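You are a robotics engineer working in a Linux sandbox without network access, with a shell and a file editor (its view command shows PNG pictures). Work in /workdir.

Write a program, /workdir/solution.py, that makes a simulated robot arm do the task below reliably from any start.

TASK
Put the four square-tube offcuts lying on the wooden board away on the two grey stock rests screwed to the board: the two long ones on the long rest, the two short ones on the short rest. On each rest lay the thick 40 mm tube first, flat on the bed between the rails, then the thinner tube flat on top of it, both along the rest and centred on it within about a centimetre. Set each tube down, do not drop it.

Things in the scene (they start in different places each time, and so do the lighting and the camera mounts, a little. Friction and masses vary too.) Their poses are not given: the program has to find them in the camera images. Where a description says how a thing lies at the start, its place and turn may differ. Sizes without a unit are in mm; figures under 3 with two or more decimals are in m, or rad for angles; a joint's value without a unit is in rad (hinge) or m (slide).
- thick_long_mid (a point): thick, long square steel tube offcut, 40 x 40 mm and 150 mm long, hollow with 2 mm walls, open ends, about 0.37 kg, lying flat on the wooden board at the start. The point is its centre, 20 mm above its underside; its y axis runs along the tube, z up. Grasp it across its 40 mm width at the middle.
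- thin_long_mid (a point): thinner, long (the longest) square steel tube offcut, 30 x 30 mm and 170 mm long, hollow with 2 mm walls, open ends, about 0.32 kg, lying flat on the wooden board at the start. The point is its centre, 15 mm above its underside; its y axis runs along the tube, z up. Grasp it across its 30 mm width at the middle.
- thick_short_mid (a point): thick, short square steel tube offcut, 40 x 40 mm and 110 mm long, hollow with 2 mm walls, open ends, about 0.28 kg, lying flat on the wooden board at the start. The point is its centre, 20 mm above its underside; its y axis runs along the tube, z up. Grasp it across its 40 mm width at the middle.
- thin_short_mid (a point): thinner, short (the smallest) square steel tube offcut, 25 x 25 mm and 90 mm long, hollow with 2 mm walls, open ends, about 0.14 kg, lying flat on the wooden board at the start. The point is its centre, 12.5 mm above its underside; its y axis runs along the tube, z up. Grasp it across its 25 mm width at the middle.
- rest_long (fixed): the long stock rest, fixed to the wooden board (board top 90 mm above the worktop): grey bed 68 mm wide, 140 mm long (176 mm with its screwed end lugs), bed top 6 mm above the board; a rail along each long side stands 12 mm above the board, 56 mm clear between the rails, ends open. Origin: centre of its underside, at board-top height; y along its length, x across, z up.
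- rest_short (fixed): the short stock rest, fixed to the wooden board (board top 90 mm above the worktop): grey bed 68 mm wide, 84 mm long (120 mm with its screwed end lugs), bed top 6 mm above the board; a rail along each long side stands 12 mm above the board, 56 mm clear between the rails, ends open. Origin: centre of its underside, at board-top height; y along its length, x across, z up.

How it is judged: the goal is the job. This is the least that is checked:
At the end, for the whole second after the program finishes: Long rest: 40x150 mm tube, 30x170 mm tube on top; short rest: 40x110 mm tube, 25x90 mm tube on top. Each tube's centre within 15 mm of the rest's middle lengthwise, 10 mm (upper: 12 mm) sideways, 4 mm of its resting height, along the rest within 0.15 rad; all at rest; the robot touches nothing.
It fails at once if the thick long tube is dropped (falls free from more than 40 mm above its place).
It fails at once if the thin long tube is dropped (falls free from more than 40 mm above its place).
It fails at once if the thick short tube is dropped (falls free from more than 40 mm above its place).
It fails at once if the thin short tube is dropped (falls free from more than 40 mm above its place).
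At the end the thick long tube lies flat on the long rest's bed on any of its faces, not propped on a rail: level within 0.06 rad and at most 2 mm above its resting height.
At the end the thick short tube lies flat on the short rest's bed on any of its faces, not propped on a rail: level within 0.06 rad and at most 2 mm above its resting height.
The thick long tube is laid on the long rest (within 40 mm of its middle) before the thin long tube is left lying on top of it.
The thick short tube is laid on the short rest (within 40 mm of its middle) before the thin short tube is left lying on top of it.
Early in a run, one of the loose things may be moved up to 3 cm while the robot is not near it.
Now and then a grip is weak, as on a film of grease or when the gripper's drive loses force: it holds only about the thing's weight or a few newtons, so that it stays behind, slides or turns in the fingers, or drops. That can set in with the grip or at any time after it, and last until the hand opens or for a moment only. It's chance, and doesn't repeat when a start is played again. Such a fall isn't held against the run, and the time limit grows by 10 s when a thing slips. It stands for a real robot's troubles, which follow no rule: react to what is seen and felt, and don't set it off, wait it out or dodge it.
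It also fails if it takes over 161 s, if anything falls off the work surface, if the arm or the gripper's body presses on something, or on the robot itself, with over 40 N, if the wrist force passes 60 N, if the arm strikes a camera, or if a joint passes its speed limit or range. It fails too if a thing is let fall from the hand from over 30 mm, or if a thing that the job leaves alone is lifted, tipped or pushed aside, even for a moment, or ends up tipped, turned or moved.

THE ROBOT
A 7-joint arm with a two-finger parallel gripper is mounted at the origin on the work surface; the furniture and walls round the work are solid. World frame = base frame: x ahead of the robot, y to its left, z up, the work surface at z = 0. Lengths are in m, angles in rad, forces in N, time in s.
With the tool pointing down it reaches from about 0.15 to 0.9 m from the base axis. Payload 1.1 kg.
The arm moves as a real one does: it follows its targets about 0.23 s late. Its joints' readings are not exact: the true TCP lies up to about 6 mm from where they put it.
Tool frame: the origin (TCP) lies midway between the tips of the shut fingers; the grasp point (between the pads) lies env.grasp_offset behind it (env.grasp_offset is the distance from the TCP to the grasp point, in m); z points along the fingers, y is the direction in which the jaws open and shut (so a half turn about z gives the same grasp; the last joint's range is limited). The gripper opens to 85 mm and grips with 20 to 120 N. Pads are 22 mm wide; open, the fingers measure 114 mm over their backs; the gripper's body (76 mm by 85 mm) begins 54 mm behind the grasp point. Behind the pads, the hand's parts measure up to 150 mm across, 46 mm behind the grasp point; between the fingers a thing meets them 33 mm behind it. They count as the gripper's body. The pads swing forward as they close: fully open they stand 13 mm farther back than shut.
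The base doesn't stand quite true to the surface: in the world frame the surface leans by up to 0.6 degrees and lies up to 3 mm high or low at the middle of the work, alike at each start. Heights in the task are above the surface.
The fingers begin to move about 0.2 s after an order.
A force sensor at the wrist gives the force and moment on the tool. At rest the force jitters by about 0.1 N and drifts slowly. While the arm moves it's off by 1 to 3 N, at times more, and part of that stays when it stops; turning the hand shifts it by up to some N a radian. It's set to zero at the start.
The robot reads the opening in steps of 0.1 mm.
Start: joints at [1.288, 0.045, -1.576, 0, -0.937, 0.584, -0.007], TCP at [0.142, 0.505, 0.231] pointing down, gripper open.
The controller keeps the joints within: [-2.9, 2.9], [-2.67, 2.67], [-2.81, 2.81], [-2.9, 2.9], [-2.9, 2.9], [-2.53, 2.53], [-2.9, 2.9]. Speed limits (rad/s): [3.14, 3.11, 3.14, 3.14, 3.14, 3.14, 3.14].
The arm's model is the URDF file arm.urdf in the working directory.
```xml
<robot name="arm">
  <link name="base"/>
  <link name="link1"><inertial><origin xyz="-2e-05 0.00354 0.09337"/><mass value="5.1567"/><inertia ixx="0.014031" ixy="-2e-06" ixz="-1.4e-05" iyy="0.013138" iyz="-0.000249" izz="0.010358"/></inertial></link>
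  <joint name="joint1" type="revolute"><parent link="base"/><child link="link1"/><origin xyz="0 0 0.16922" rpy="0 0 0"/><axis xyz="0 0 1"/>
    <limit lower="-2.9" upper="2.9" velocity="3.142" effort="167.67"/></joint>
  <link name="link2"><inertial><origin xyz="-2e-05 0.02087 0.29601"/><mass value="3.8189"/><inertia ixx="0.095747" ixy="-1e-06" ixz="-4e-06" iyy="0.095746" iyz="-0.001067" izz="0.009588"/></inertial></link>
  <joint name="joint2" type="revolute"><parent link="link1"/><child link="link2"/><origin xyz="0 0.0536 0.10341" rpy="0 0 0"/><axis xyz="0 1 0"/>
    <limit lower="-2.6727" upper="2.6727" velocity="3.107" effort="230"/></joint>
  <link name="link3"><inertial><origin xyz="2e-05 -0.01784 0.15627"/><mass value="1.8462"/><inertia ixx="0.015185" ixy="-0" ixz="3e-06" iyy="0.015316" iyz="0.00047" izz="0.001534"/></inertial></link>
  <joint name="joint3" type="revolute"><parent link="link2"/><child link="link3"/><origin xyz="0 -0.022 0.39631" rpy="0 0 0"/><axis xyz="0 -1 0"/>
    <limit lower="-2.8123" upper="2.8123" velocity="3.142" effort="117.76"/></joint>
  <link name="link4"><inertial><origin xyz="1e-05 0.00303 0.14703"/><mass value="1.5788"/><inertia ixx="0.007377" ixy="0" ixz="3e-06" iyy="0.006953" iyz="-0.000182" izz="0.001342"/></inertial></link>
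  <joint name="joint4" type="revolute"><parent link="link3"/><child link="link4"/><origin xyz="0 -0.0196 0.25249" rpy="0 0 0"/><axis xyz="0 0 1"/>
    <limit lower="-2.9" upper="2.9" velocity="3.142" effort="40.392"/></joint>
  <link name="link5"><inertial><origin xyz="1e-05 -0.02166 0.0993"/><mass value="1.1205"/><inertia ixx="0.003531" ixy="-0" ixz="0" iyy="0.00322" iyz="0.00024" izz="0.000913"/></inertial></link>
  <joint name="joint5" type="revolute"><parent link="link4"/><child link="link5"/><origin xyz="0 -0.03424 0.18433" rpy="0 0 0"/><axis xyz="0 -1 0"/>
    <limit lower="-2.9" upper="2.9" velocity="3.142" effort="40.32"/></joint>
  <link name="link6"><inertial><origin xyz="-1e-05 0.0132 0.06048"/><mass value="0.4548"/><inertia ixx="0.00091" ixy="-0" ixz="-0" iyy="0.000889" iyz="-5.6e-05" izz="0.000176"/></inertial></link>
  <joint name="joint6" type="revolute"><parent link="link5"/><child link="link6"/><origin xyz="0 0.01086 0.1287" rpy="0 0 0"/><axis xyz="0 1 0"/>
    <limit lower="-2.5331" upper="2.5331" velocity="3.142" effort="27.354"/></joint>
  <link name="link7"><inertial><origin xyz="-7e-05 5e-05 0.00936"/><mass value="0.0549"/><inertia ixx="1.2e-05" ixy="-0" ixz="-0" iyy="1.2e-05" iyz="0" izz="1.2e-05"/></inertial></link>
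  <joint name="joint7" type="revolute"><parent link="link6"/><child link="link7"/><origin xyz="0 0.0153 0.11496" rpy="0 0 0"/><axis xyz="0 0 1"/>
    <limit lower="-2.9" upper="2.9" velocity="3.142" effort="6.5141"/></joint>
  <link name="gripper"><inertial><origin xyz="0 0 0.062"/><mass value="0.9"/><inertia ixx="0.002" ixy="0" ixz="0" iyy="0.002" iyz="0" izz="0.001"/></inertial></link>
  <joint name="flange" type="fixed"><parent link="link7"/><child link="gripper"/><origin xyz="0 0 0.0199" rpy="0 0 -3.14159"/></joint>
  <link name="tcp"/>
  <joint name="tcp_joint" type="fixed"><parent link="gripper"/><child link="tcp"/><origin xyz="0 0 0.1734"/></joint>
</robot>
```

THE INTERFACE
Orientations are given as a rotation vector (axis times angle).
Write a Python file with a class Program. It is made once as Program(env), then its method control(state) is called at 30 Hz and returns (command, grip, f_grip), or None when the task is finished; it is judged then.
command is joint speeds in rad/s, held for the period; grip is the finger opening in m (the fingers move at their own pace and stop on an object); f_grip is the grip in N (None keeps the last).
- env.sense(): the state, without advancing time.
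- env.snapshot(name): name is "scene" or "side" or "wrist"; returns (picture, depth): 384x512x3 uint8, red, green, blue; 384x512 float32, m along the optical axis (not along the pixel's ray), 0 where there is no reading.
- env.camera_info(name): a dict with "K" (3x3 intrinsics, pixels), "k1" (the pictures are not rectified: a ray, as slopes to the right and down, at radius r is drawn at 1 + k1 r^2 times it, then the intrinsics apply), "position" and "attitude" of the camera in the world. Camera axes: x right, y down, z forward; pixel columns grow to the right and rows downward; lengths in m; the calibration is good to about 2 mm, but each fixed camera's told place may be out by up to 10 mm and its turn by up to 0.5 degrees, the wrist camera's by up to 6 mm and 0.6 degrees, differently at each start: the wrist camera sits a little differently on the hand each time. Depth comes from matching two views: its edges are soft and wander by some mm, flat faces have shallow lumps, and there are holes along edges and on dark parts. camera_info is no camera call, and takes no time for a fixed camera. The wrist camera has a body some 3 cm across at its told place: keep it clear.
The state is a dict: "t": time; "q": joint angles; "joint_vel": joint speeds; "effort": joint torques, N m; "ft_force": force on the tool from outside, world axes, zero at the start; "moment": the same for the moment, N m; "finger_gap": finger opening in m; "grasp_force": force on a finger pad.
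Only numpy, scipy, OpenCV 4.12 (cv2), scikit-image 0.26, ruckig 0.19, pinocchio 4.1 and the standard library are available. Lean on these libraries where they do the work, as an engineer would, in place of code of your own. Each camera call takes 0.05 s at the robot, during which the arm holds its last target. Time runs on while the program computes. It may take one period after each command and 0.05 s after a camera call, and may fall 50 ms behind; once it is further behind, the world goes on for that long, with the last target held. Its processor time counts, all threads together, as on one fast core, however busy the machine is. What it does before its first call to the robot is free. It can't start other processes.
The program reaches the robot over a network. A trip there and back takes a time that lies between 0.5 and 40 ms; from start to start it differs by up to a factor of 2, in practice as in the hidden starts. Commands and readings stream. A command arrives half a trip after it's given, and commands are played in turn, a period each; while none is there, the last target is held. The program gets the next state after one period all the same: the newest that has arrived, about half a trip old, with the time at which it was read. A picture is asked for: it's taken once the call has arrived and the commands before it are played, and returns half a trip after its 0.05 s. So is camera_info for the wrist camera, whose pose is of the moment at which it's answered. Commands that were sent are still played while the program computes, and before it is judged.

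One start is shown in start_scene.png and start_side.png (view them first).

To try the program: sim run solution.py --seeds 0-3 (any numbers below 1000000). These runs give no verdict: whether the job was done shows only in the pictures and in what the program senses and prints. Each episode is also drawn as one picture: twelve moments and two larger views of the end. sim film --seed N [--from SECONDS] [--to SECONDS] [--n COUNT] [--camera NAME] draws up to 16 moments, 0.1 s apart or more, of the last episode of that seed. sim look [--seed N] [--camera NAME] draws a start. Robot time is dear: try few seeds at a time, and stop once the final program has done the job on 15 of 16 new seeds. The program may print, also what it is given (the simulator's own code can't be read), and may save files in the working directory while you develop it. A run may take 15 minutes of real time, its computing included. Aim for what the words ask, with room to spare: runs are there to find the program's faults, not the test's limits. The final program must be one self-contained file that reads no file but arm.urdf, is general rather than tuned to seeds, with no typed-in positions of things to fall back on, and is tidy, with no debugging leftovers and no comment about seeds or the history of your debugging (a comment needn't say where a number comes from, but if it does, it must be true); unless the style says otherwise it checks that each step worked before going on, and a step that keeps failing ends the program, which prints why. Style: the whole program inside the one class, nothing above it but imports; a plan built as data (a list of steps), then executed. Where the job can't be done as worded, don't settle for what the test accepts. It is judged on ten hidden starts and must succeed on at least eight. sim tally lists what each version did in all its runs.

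View /workdir/start_scene.png

View /workdir/start_side.png

```bash
cd /workdir; ls -la; sim --help; sim run --help; sim look --help; sim film --help; nproc; python3 -c "import matplotlib; print(matplotlib.__version__)"
```

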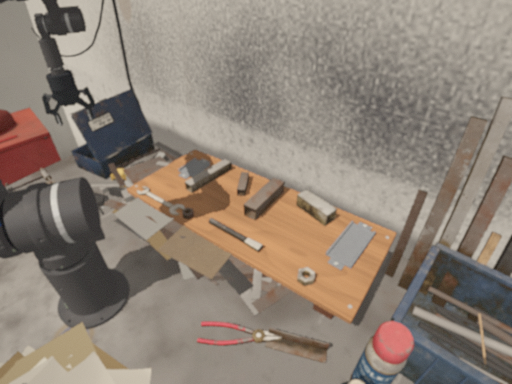

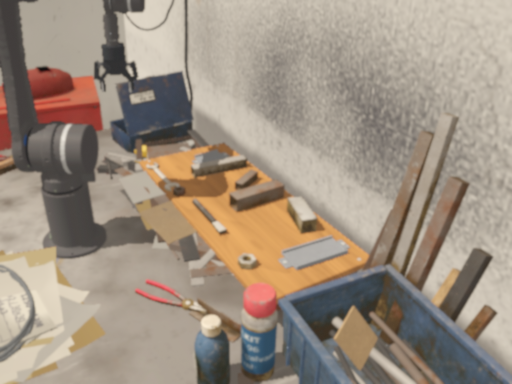

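```text
total 540
drwxr-xr-x  3 agent agent   4096 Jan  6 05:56 .
drwxr-xr-x 23 root  root    4096 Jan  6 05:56 ..
-rw-r--r--  1 agent agent   3468 Jan  1  1970 arm.urdf
drwxr-xr-x  2 agent agent   4096 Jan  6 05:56 pics
-rw-r--r--  1 agent agent 296666 Jan  1  1970 start_scene.png
-rw-r--r--  1 agent agent 234494 Jan  1  1970 start_side.png
usage: sim [-h] {run,look,film,tally} ...

positional arguments:
  {run,look,film,tally}

options:
  -h, --help            show this help message and exit
usage: sim run [-h] [--seeds SEEDS] [--film] program

positional arguments:
  program

options:
  -h, --help     show this help message and exit
  --seeds SEEDS
  --film
usage: sim look [-h] [--seed SEED] [--camera CAMERA]

options:
  -h, --help       show this help message and exit
  --seed SEED
  --camera CAMERA
usage: sim film [-h] [--seed SEED] [--from START] [--to STOP] [--n N]
                [--camera CAMERA]

options:
  -h, --help       show this help message and exit
  --seed SEED
  --from START
  --to STOP
  --n N
  --camera CAMERA
4
Traceback (most recent call last):
  File "<string>", line 1, in <module>
    import matplotlib; print(matplotlib.__version__)
    ^^^^^^^^^^^^^^^^^
ModuleNotFoundError: No module named 'matplotlib'
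```

```bash
cd /workdir; for s in 1 2 3 4; do sim look --seed $s; done; sim look --seed 1 --camera wrist; ls pics; sim tally
```

```text
picture: /workdir/pics/look_1.png
picture: /workdir/pics/look_2.png
picture: /workdir/pics/look_3.png
picture: /workdir/pics/look_4.png
picture: /workdir/pics/look_5.png
look_1.png
look_2.png
look_3.png
look_4.png
look_5.png
no runs yet
```

View /workdir/pics/look_1.png

View /workdir/pics/look_2.png

View /workdir/pics/look_3.png

View /workdir/pics/look_4.png

View /workdir/pics/look_5.png

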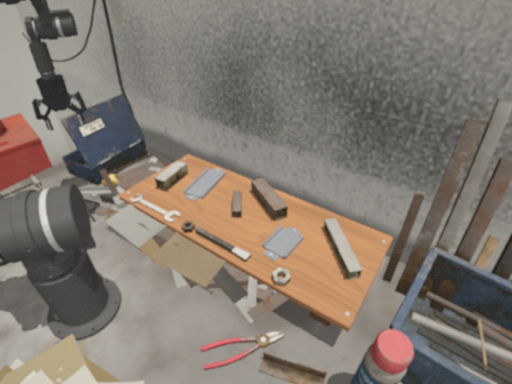

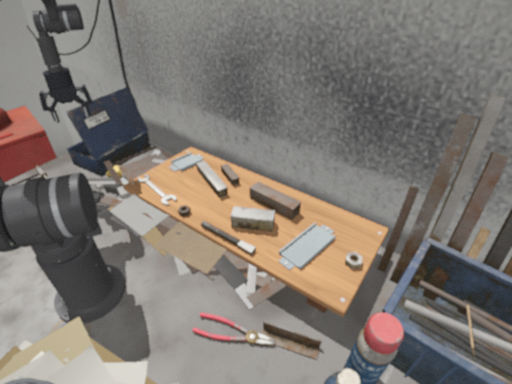

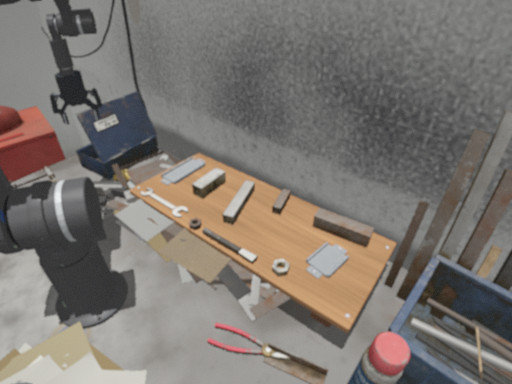

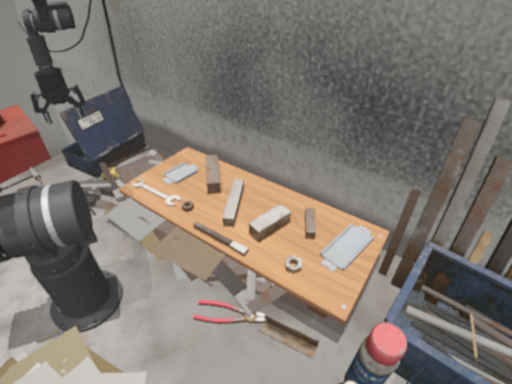

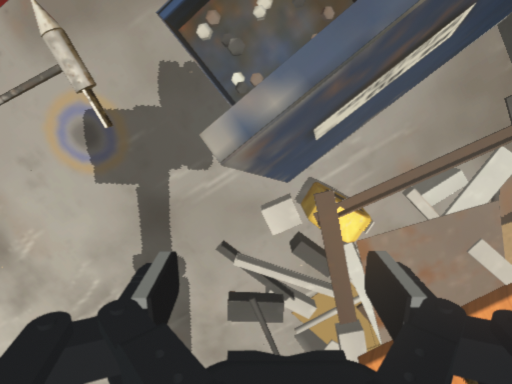

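```bash
cd /workdir; mkdir -p data dev; cat > dev/p0.py <<'E'
import numpy as np, pickle, pinocchio as pin
class Program:
    def __init__(s, env):
        s.env=env
        print([a for a in dir(env) if not a.startswith('_')], env.grasp_offset)
        st=env.sense(); print(st)
        d={'st':st}
        for n in ('scene','side','wrist'):
            d[n]=(env.snapshot(n), env.camera_info(n)); print(n,d[n][1])
        m=pin.buildModelFromUrdf('arm.urdf'); D=m.createData()
        pin.framesForwardKinematics(m,D,np.array(st['q'])); print(D.oMf[m.getFrameId('tcp')])
        pickle.dump(d,open('/workdir/data/p0.pkl','wb'))
    def control(s,st): return None
E
sim run dev/p0.py --seeds 1; ls data
```

```text
seed 1: ran (1.52 s)
  peaks (forces smoothed over 0.04 s; joint_speed as a share of its limit): {'wrist_N': 0.06, 'joint_speed': 0.0}
  printed:
    ['Unreachable', 'camera_info', 'grasp_offset', 'sense', 'snapshot'] 0.0187
    {'t': 0.0, 'q': array([ 1.28849813e+00,  4.52037068e-02, -1.57651812e+00,  7.23610930e-05,
           -9.36933326e-01,  5.84397946e-01, -7.50139224e-03]), 'joint_vel': array([-9.96466202e-04, -8.66732962e-05,  1.00579638e-03,  8.85874397e-04,
            6.76494261e-04,  1.08248773e-03,  4.04927153e-04]), 'effort': array([  0.06305305, -29.49824131,  26.81608087,  -0.62944924,
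             1.52071059,   0.04029393,   0.03331008]), 'ft_force': array([0., 0., 0.]), 'moment': array([ 0.00555612, -0.01271214,  0.00376102]), 'grasp_force': 0.0, 'finger_gap': 0.08541}
    scene {'K': array([[305.14386523,   0.        , 258.48067753],
           [  0.        , 305.14386523, 192.79647811],
           [  0.        ,   0.        ,   1.        ]]), 'k1': -0.07435518995474355, 'position': array([ 0.08926773, -0.57889798,  0.64389249]), 'attitude': array([-2.11486619,  0.72737199, -0.3597846 ])}
    side {'K': array([[499.73241745,   0.        , 250.06408272],
           [  0.        , 499.73241745, 189.8354221 ],
           [  0.        ,   0.        ,   1.        ]]), 'k1': -0.12831005008339288, 'position': array([ 0.18319412, -1.17335778,  0.76538707]), 'attitude': array([-2.0691278 ,  0.28266134, -0.1543459 ])}
    wrist {'K': array([[316.09127237,   0.        , 252.88860607],
           [  0.        , 316.09127237, 191.3409295 ],
           [  0.        ,   0.        ,   1.        ]]), 'k1': -0.0018783123263776047, 'position': array([0.14957653, 0.5779234 , 0.37367994]), 'attitude': array([ 2.82722545, -0.39070659, -0.05739602])}
      R =
        0.271357     0.962479 -0.000476239
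        0.962478    -0.271357  -0.00138251
     -0.00145986 -8.32167e-05    -0.999999
      p =  0.14233 0.504896 0.230594
1 run
p0.pkl
```

```bash
cd /workdir; cat > dev/u.py <<'E'
import numpy as np, pickle, cv2
from scipy.spatial.transform import Rotation as Rot
def cloud(snap,info):
    rgb,d=snap; K=info['K']
    v,u=np.mgrid[:384,:512]
    xd=(u-K[0,2])/K[0,0]; yd=(v-K[1,2])/K[1,1]
    x,y=xd.copy(),yd.copy()
    for _ in range(10):
        f=1+info['k1']*(x*x+y*y); x=xd/f;y=yd/f
    P=np.stack([x*d,y*d,d],-1)
    return P@Rot.from_rotvec(info['attitude']).as_matrix().T+info['position'], d>0
def top(P,ok,rgb,x0,x1,y0,y1,res,z0,z1):
    p=P[ok];c=rgb[ok]; o=np.argsort(p[:,2]);p=p[o];c=c[o]
    H=int((x1-x0)/res);W=int((y1-y0)/res)
    i=((x1-p[:,0])/res).astype(int);j=((y1-p[:,1])/res).astype(int)
    k=(i>=0)&(i<H)&(j>=0)&(j<W)
    im=np.zeros((H,W,3),np.uint8);h=np.zeros((H,W))
    im[i[k],j[k]]=c[k][:,::-1];h[i[k],j[k]]=np.clip((p[k,2]-z0)/(z1-z0),0.004,1)
    hc=cv2.applyColorMap((h*255).astype(np.uint8),cv2.COLORMAP_TURBO);hc[h==0]=0
    return im,hc
E
cat > dev/a0.py <<'E'
from u import *
import pinocchio as pin
d=pickle.load(open('data/p0.pkl','rb'))
Ps=[cloud(*d[n]) for n in('scene','side')]
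P=np.concatenate([p[0] for p in Ps]);ok=np.concatenate([p[1] for p in Ps]);rgb=np.concatenate([d[n][0][0] for n in('scene','side')])
a,b=top(P,ok,rgb,-0.1,0.9,-0.8,0.8,0.004,0,0.5)
cv2.imwrite('pics/t.png',cv2.resize(np.vstack([a,b]),None,fx=2.5,fy=2.5,interpolation=0))
a,b=top(*Ps[0],d['scene'][0][0],0.2,0.7,-0.5,0.5,0.003,0.08,0.14)
cv2.imwrite('pics/t2.png',cv2.resize(np.vstack([a,b]),None,fx=3,fy=3,interpolation=0))
m=pin.buildModelFromUrdf('arm.urdf'); D=m.createData()
pin.framesForwardKinematics(m,D,np.array(d['st']['q'])); T=D.oMf[m.getFrameId('tcp')]
i=d['wrist'][1]
print(T.rotation.T@(i['position']-T.translation)); print(T.rotation.T@Rot.from_rotvec(i['attitude']).as_matrix())
for k in range(1,8): print(D.oMi[k].translation)
E
python3 dev/a0.py
```

View /workdir/pics/t.png

View /workdir/pics/t2.png

```text
[ 0.07204515 -0.01285341 -0.14319005]
[[ 1.13708851e-04 -9.58743816e-01 -2.84271496e-01]
 [ 9.99999975e-01  1.64421113e-04 -1.54531416e-04]
 [ 1.94896275e-04 -2.84271471e-01  9.58743810e-01]]
[0.      0.      0.16922]
[-0.05147839  0.01493101  0.27263   ]
[-0.02536052  0.02600233  0.66853516]
[0.06370701 0.26272399 0.65568254]
[0.14787274 0.42999015 0.64629703]
[0.1571707  0.50105982 0.53885272]
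[0.14242157 0.50516296 0.42389394]
```

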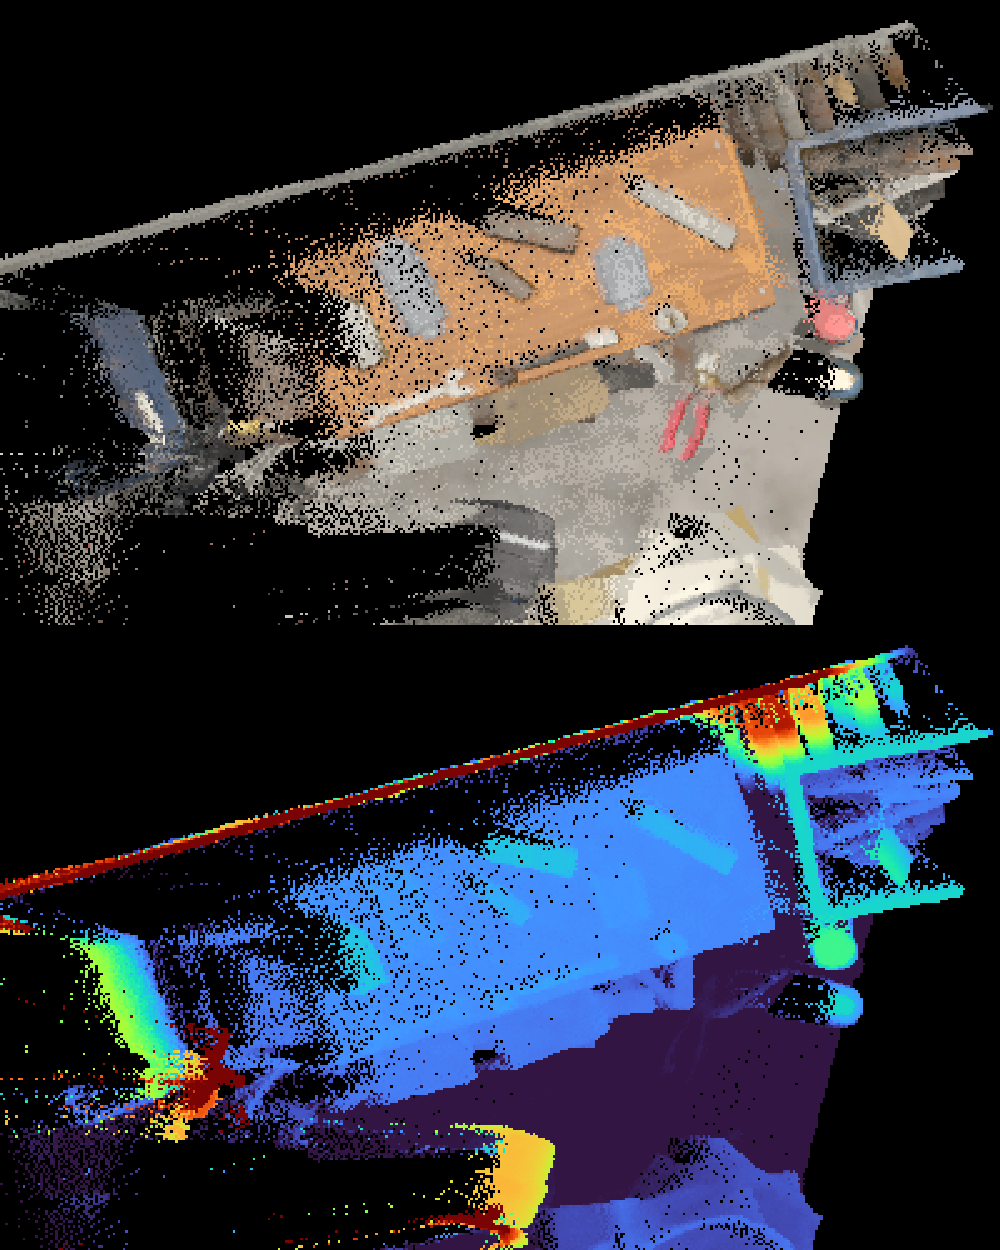

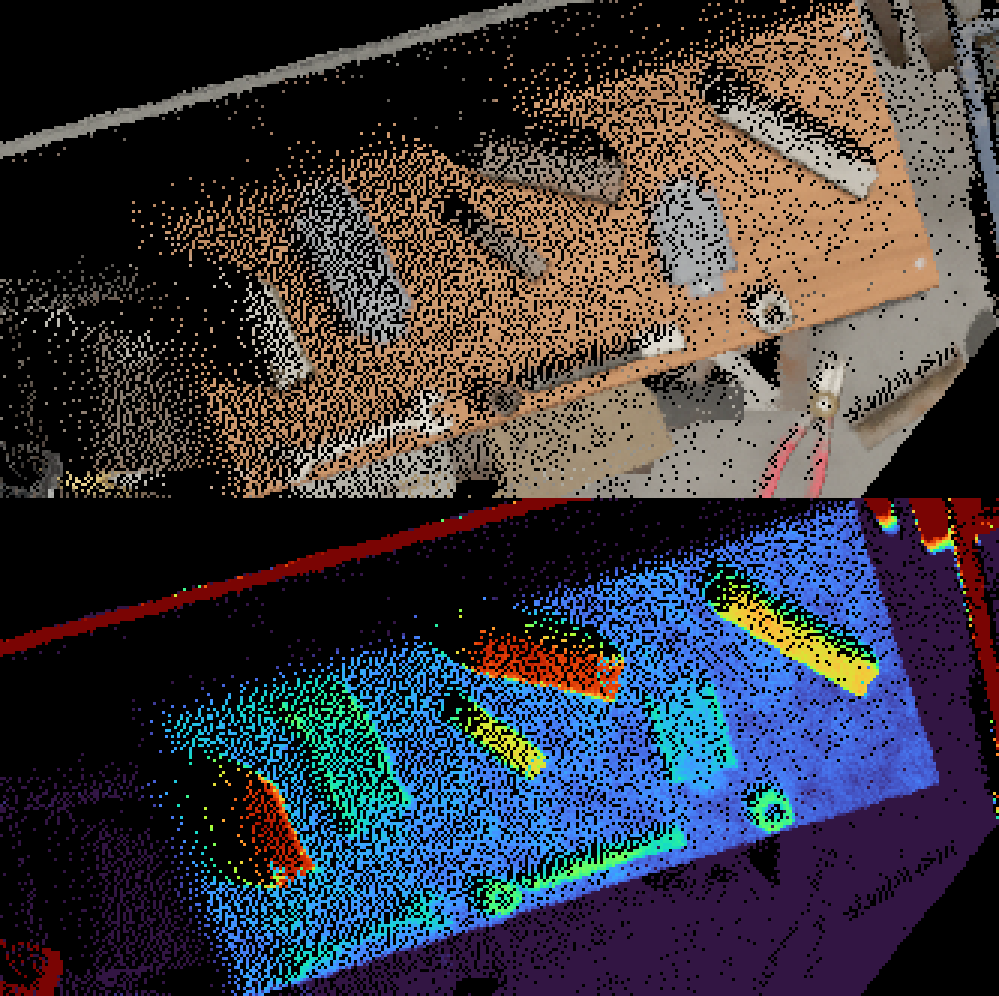

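```bash
cd /workdir; cat > dev/a1.py <<'E'
from u import *
import pinocchio as pin
d=pickle.load(open('data/p0.pkl','rb'))
(rgb,dep),i=d['wrist']
dc=cv2.applyColorMap((np.clip((dep-0.05)/0.4,0,1)*255).astype(np.uint8),cv2.COLORMAP_TURBO);dc[dep==0]=0
cv2.imwrite('pics/t.png',cv2.resize(np.vstack([rgb[:,:,::-1],dc]),None,fx=1.6,fy=1.6,interpolation=0))
print(dep[dep>0].min())
E
python3 dev/a1.py
```

View /workdir/pics/t.png

```text
0.06449341
```

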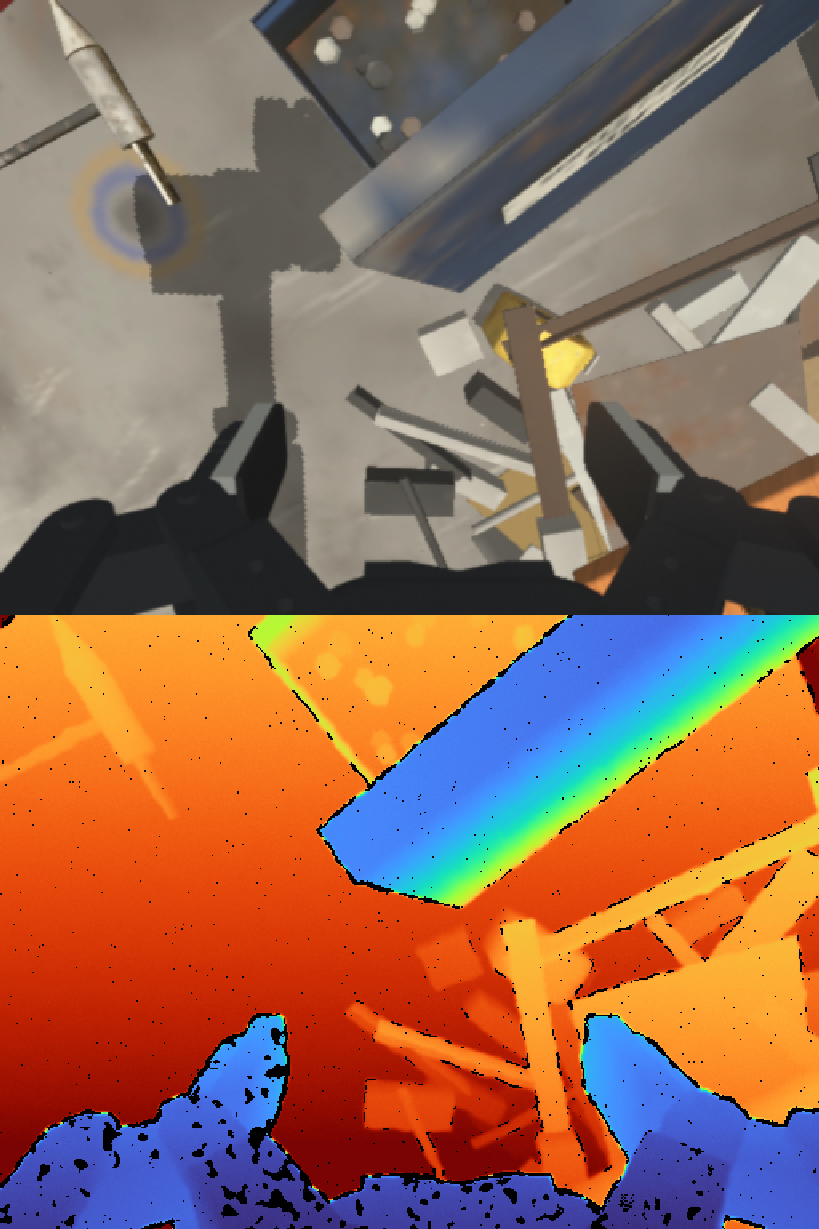

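```bash
cd /workdir; cat > dev/a2.py <<'E'
from u import *
import pinocchio as pin
d=pickle.load(open('data/p0.pkl','rb'))
m=pin.buildModelFromUrdf('arm.urdf'); D=m.createData()
pin.framesForwardKinematics(m,D,np.array(d['st']['q'])); T=D.oMf[m.getFrameId('tcp')]
P,ok=cloud(*d['wrist']); rgb=d['wrist'][0][0]
Q=((P-T.translation)@T.rotation)
k=ok&(Q[...,2]<0.01)&(np.abs(Q[...,0])<0.05)
q=Q[k]*1000;c=rgb[k]
def plot(a,b,ra,rb,s=6):
    im=np.full((int((rb[1]-rb[0])*s),int((ra[1]-ra[0])*s),3),255,np.uint8)
    for g in range(-200,200,10):
        cv2.line(im,(int((g-ra[0])*s),0),(int((g-ra[0])*s),9999),(220,220,220) if g else (0,0,255))
        cv2.line(im,(0,int((g-rb[0])*s)),(9999,int((g-rb[0])*s)),(220,220,220) if g else (0,0,255))
    for x,y,cc in zip(a,b,c):
        cv2.circle(im,(int((x-ra[0])*s),int((y-rb[0])*s)),1,(0,0,0) if cc.mean()<70 else (0,160,0),-1)
    return im
cv2.imwrite('pics/t.png',np.vstack([plot(q[:,1],q[:,2],(-85,85),(-90,10)),plot(q[:,1],q[:,0],(-85,85),(-30,50))]))
E
python3 dev/a2.py
```

View /workdir/pics/t.png

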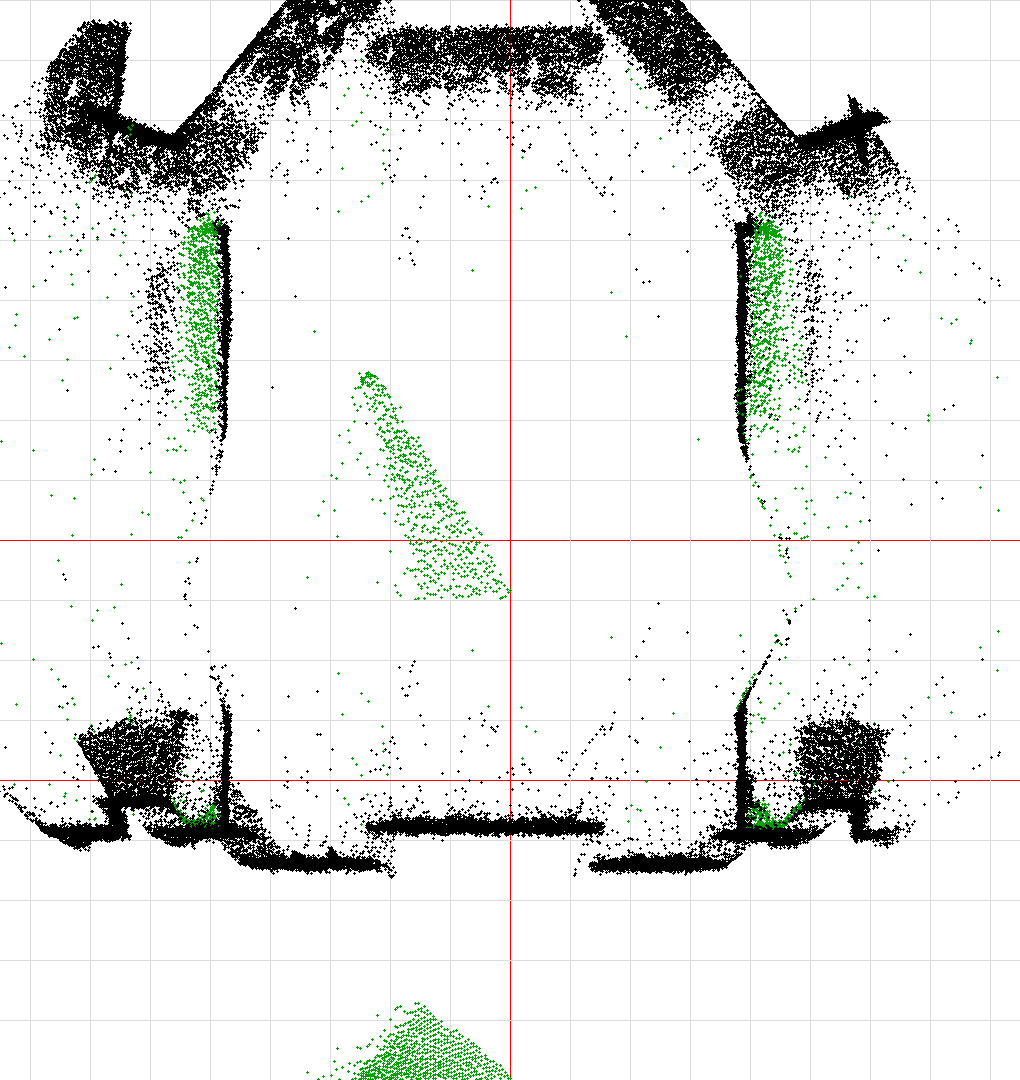

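```bash
cd /workdir; cat > dev/p1.py <<'E'
import numpy as np, pickle, cv2, pinocchio as pin, ruckig, time
from scipy.spatial.transform import Rotation
class Program:
    DT=1/30
    def __init__(s, env):
        s.env=env
        s.model=pin.buildModelFromUrdf('arm.urdf'); s.data=s.model.createData(); s.tcp=s.model.getFrameId('tcp')
        s.state=env.sense(); s.q=np.array(s.state['q']); s.posture=s.q.copy()
        T=s.fk(s.q); s.pose=np.r_[T.translation,np.arctan2(T.rotation[1,0],T.rotation[0,0]),0]
        s.grip=0.085; s.log=[]; s.shots=[]
        s.run=s.main()
    def fk(s,q):
        pin.framesForwardKinematics(s.model,s.data,q); return s.data.oMf[s.tcp].copy()
    def rot(s,yaw,pitch): return Rotation.from_euler('ZY',[yaw,pitch]).as_matrix()@np.diag([1.,-1,-1])
    def ik(s,pose,q):
        R=s.rot(*pose[3:]); q=q.copy(); free=[0,1,2,3,4,5,6]
        for i in range(3):
            T=s.fk(q); e=np.r_[pose[:3]-T.translation,pin.log3(R@T.rotation.T)]
            J=pin.computeFrameJacobian(s.model,s.data,q,s.tcp,pin.LOCAL_WORLD_ALIGNED)
            row=np.zeros(7); row[5]=1
            q+=np.linalg.solve(np.vstack([J,row]),np.r_[e,s.posture[5]-q[5]])
        return q
    def move(s,goal,v=0.3):
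        inp=ruckig.InputParameter(5); inp.current_position=list(s.pose); inp.target_position=list(goal)
        inp.max_velocity=[v]*3+[1.3,.6]; inp.max_acceleration=[.8]*3+[3,2]; inp.max_jerk=[4]*3+[15,10]
        inp.synchronization=ruckig.Synchronization.Phase
        tr=ruckig.Trajectory(5); ruckig.Ruckig(5).calculate(inp,tr)
        for k in range(1,int(tr.duration/s.DT)+2):
            s.pose=np.array(tr.at_time(min(k*s.DT,tr.duration))[0])
            q=s.ik(s.pose,s.q); c=(q-s.q)/s.DT; s.q=q
            yield c
    def wait(s,t):
        for _ in range(int(t/s.DT)): yield np.zeros(7)
    def shot(s,n,tag):
        sn=s.env.snapshot(n); i=s.env.camera_info(n); s.shots.append(dict(name=n,tag=tag,snap=sn,info=i,q=s.state['q'],pose=s.pose.copy(),gap=s.state['finger_gap'],t=s.state['t']))
    def main(s):
        s.shot('scene','s');s.shot('side','s');s.shot('wrist','start')
        p=s.pose.copy(); p[2]=.36; yield from s.move(p)
        c=np.array([.44,-.04]); a=np.array([-np.sin(.27),np.cos(.27)]); n=np.array([np.cos(.27),np.sin(.27)])
        for k in (.22,0,-.22):
            yield from s.move(np.r_[c+k*a-.04*n,.32,.27,0]); yield from s.wait(1.); s.shot('wrist','survey')
        for k in (-.2,.1):
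            yield from s.move(np.r_[c+k*a-.03*n,.23,.27,0]); yield from s.wait(.8); s.shot('wrist','close')
        s.grip=0.05; yield from s.wait(1.); s.shot('wrist','g50')
        s.grip=0.0; yield from s.wait(1.); s.shot('wrist','g0')
        pickle.dump(dict(shots=s.shots,log=s.log),open('/workdir/data/p1_%d.pkl'%(time.time()*10%1e6),'wb'))
    def control(s,st):
        s.state=st; s.log.append((dict(st),s.q.copy(),s.grip))
        c=next(s.run,None)
        return None if c is None else (c,s.grip,40)
E
sim run dev/p1.py --seeds 0-2; ls data
```

```text
seed 0: ran (16.58 s)
  peaks (forces smoothed over 0.04 s; joint_speed as a share of its limit): {'wrist_N': 0.89, 'joint_speed': 0.27}
seed 1: ran (16.53 s)
  peaks (forces smoothed over 0.04 s; joint_speed as a share of its limit): {'wrist_N': 0.89, 'joint_speed': 0.27}
seed 2: ran (16.58 s)
  peaks (forces smoothed over 0.04 s; joint_speed as a share of its limit): {'wrist_N': 0.89, 'joint_speed': 0.27}
seed 0 drawn, picture: /workdir/pics/film_4_0.png
seed 1 drawn, picture: /workdir/pics/film_4_1.png
seed 2 drawn, picture: /workdir/pics/film_4_2.png
3 run
p0.pkl
p1_152583.pkl
p1_152601.pkl
p1_152605.pkl
```

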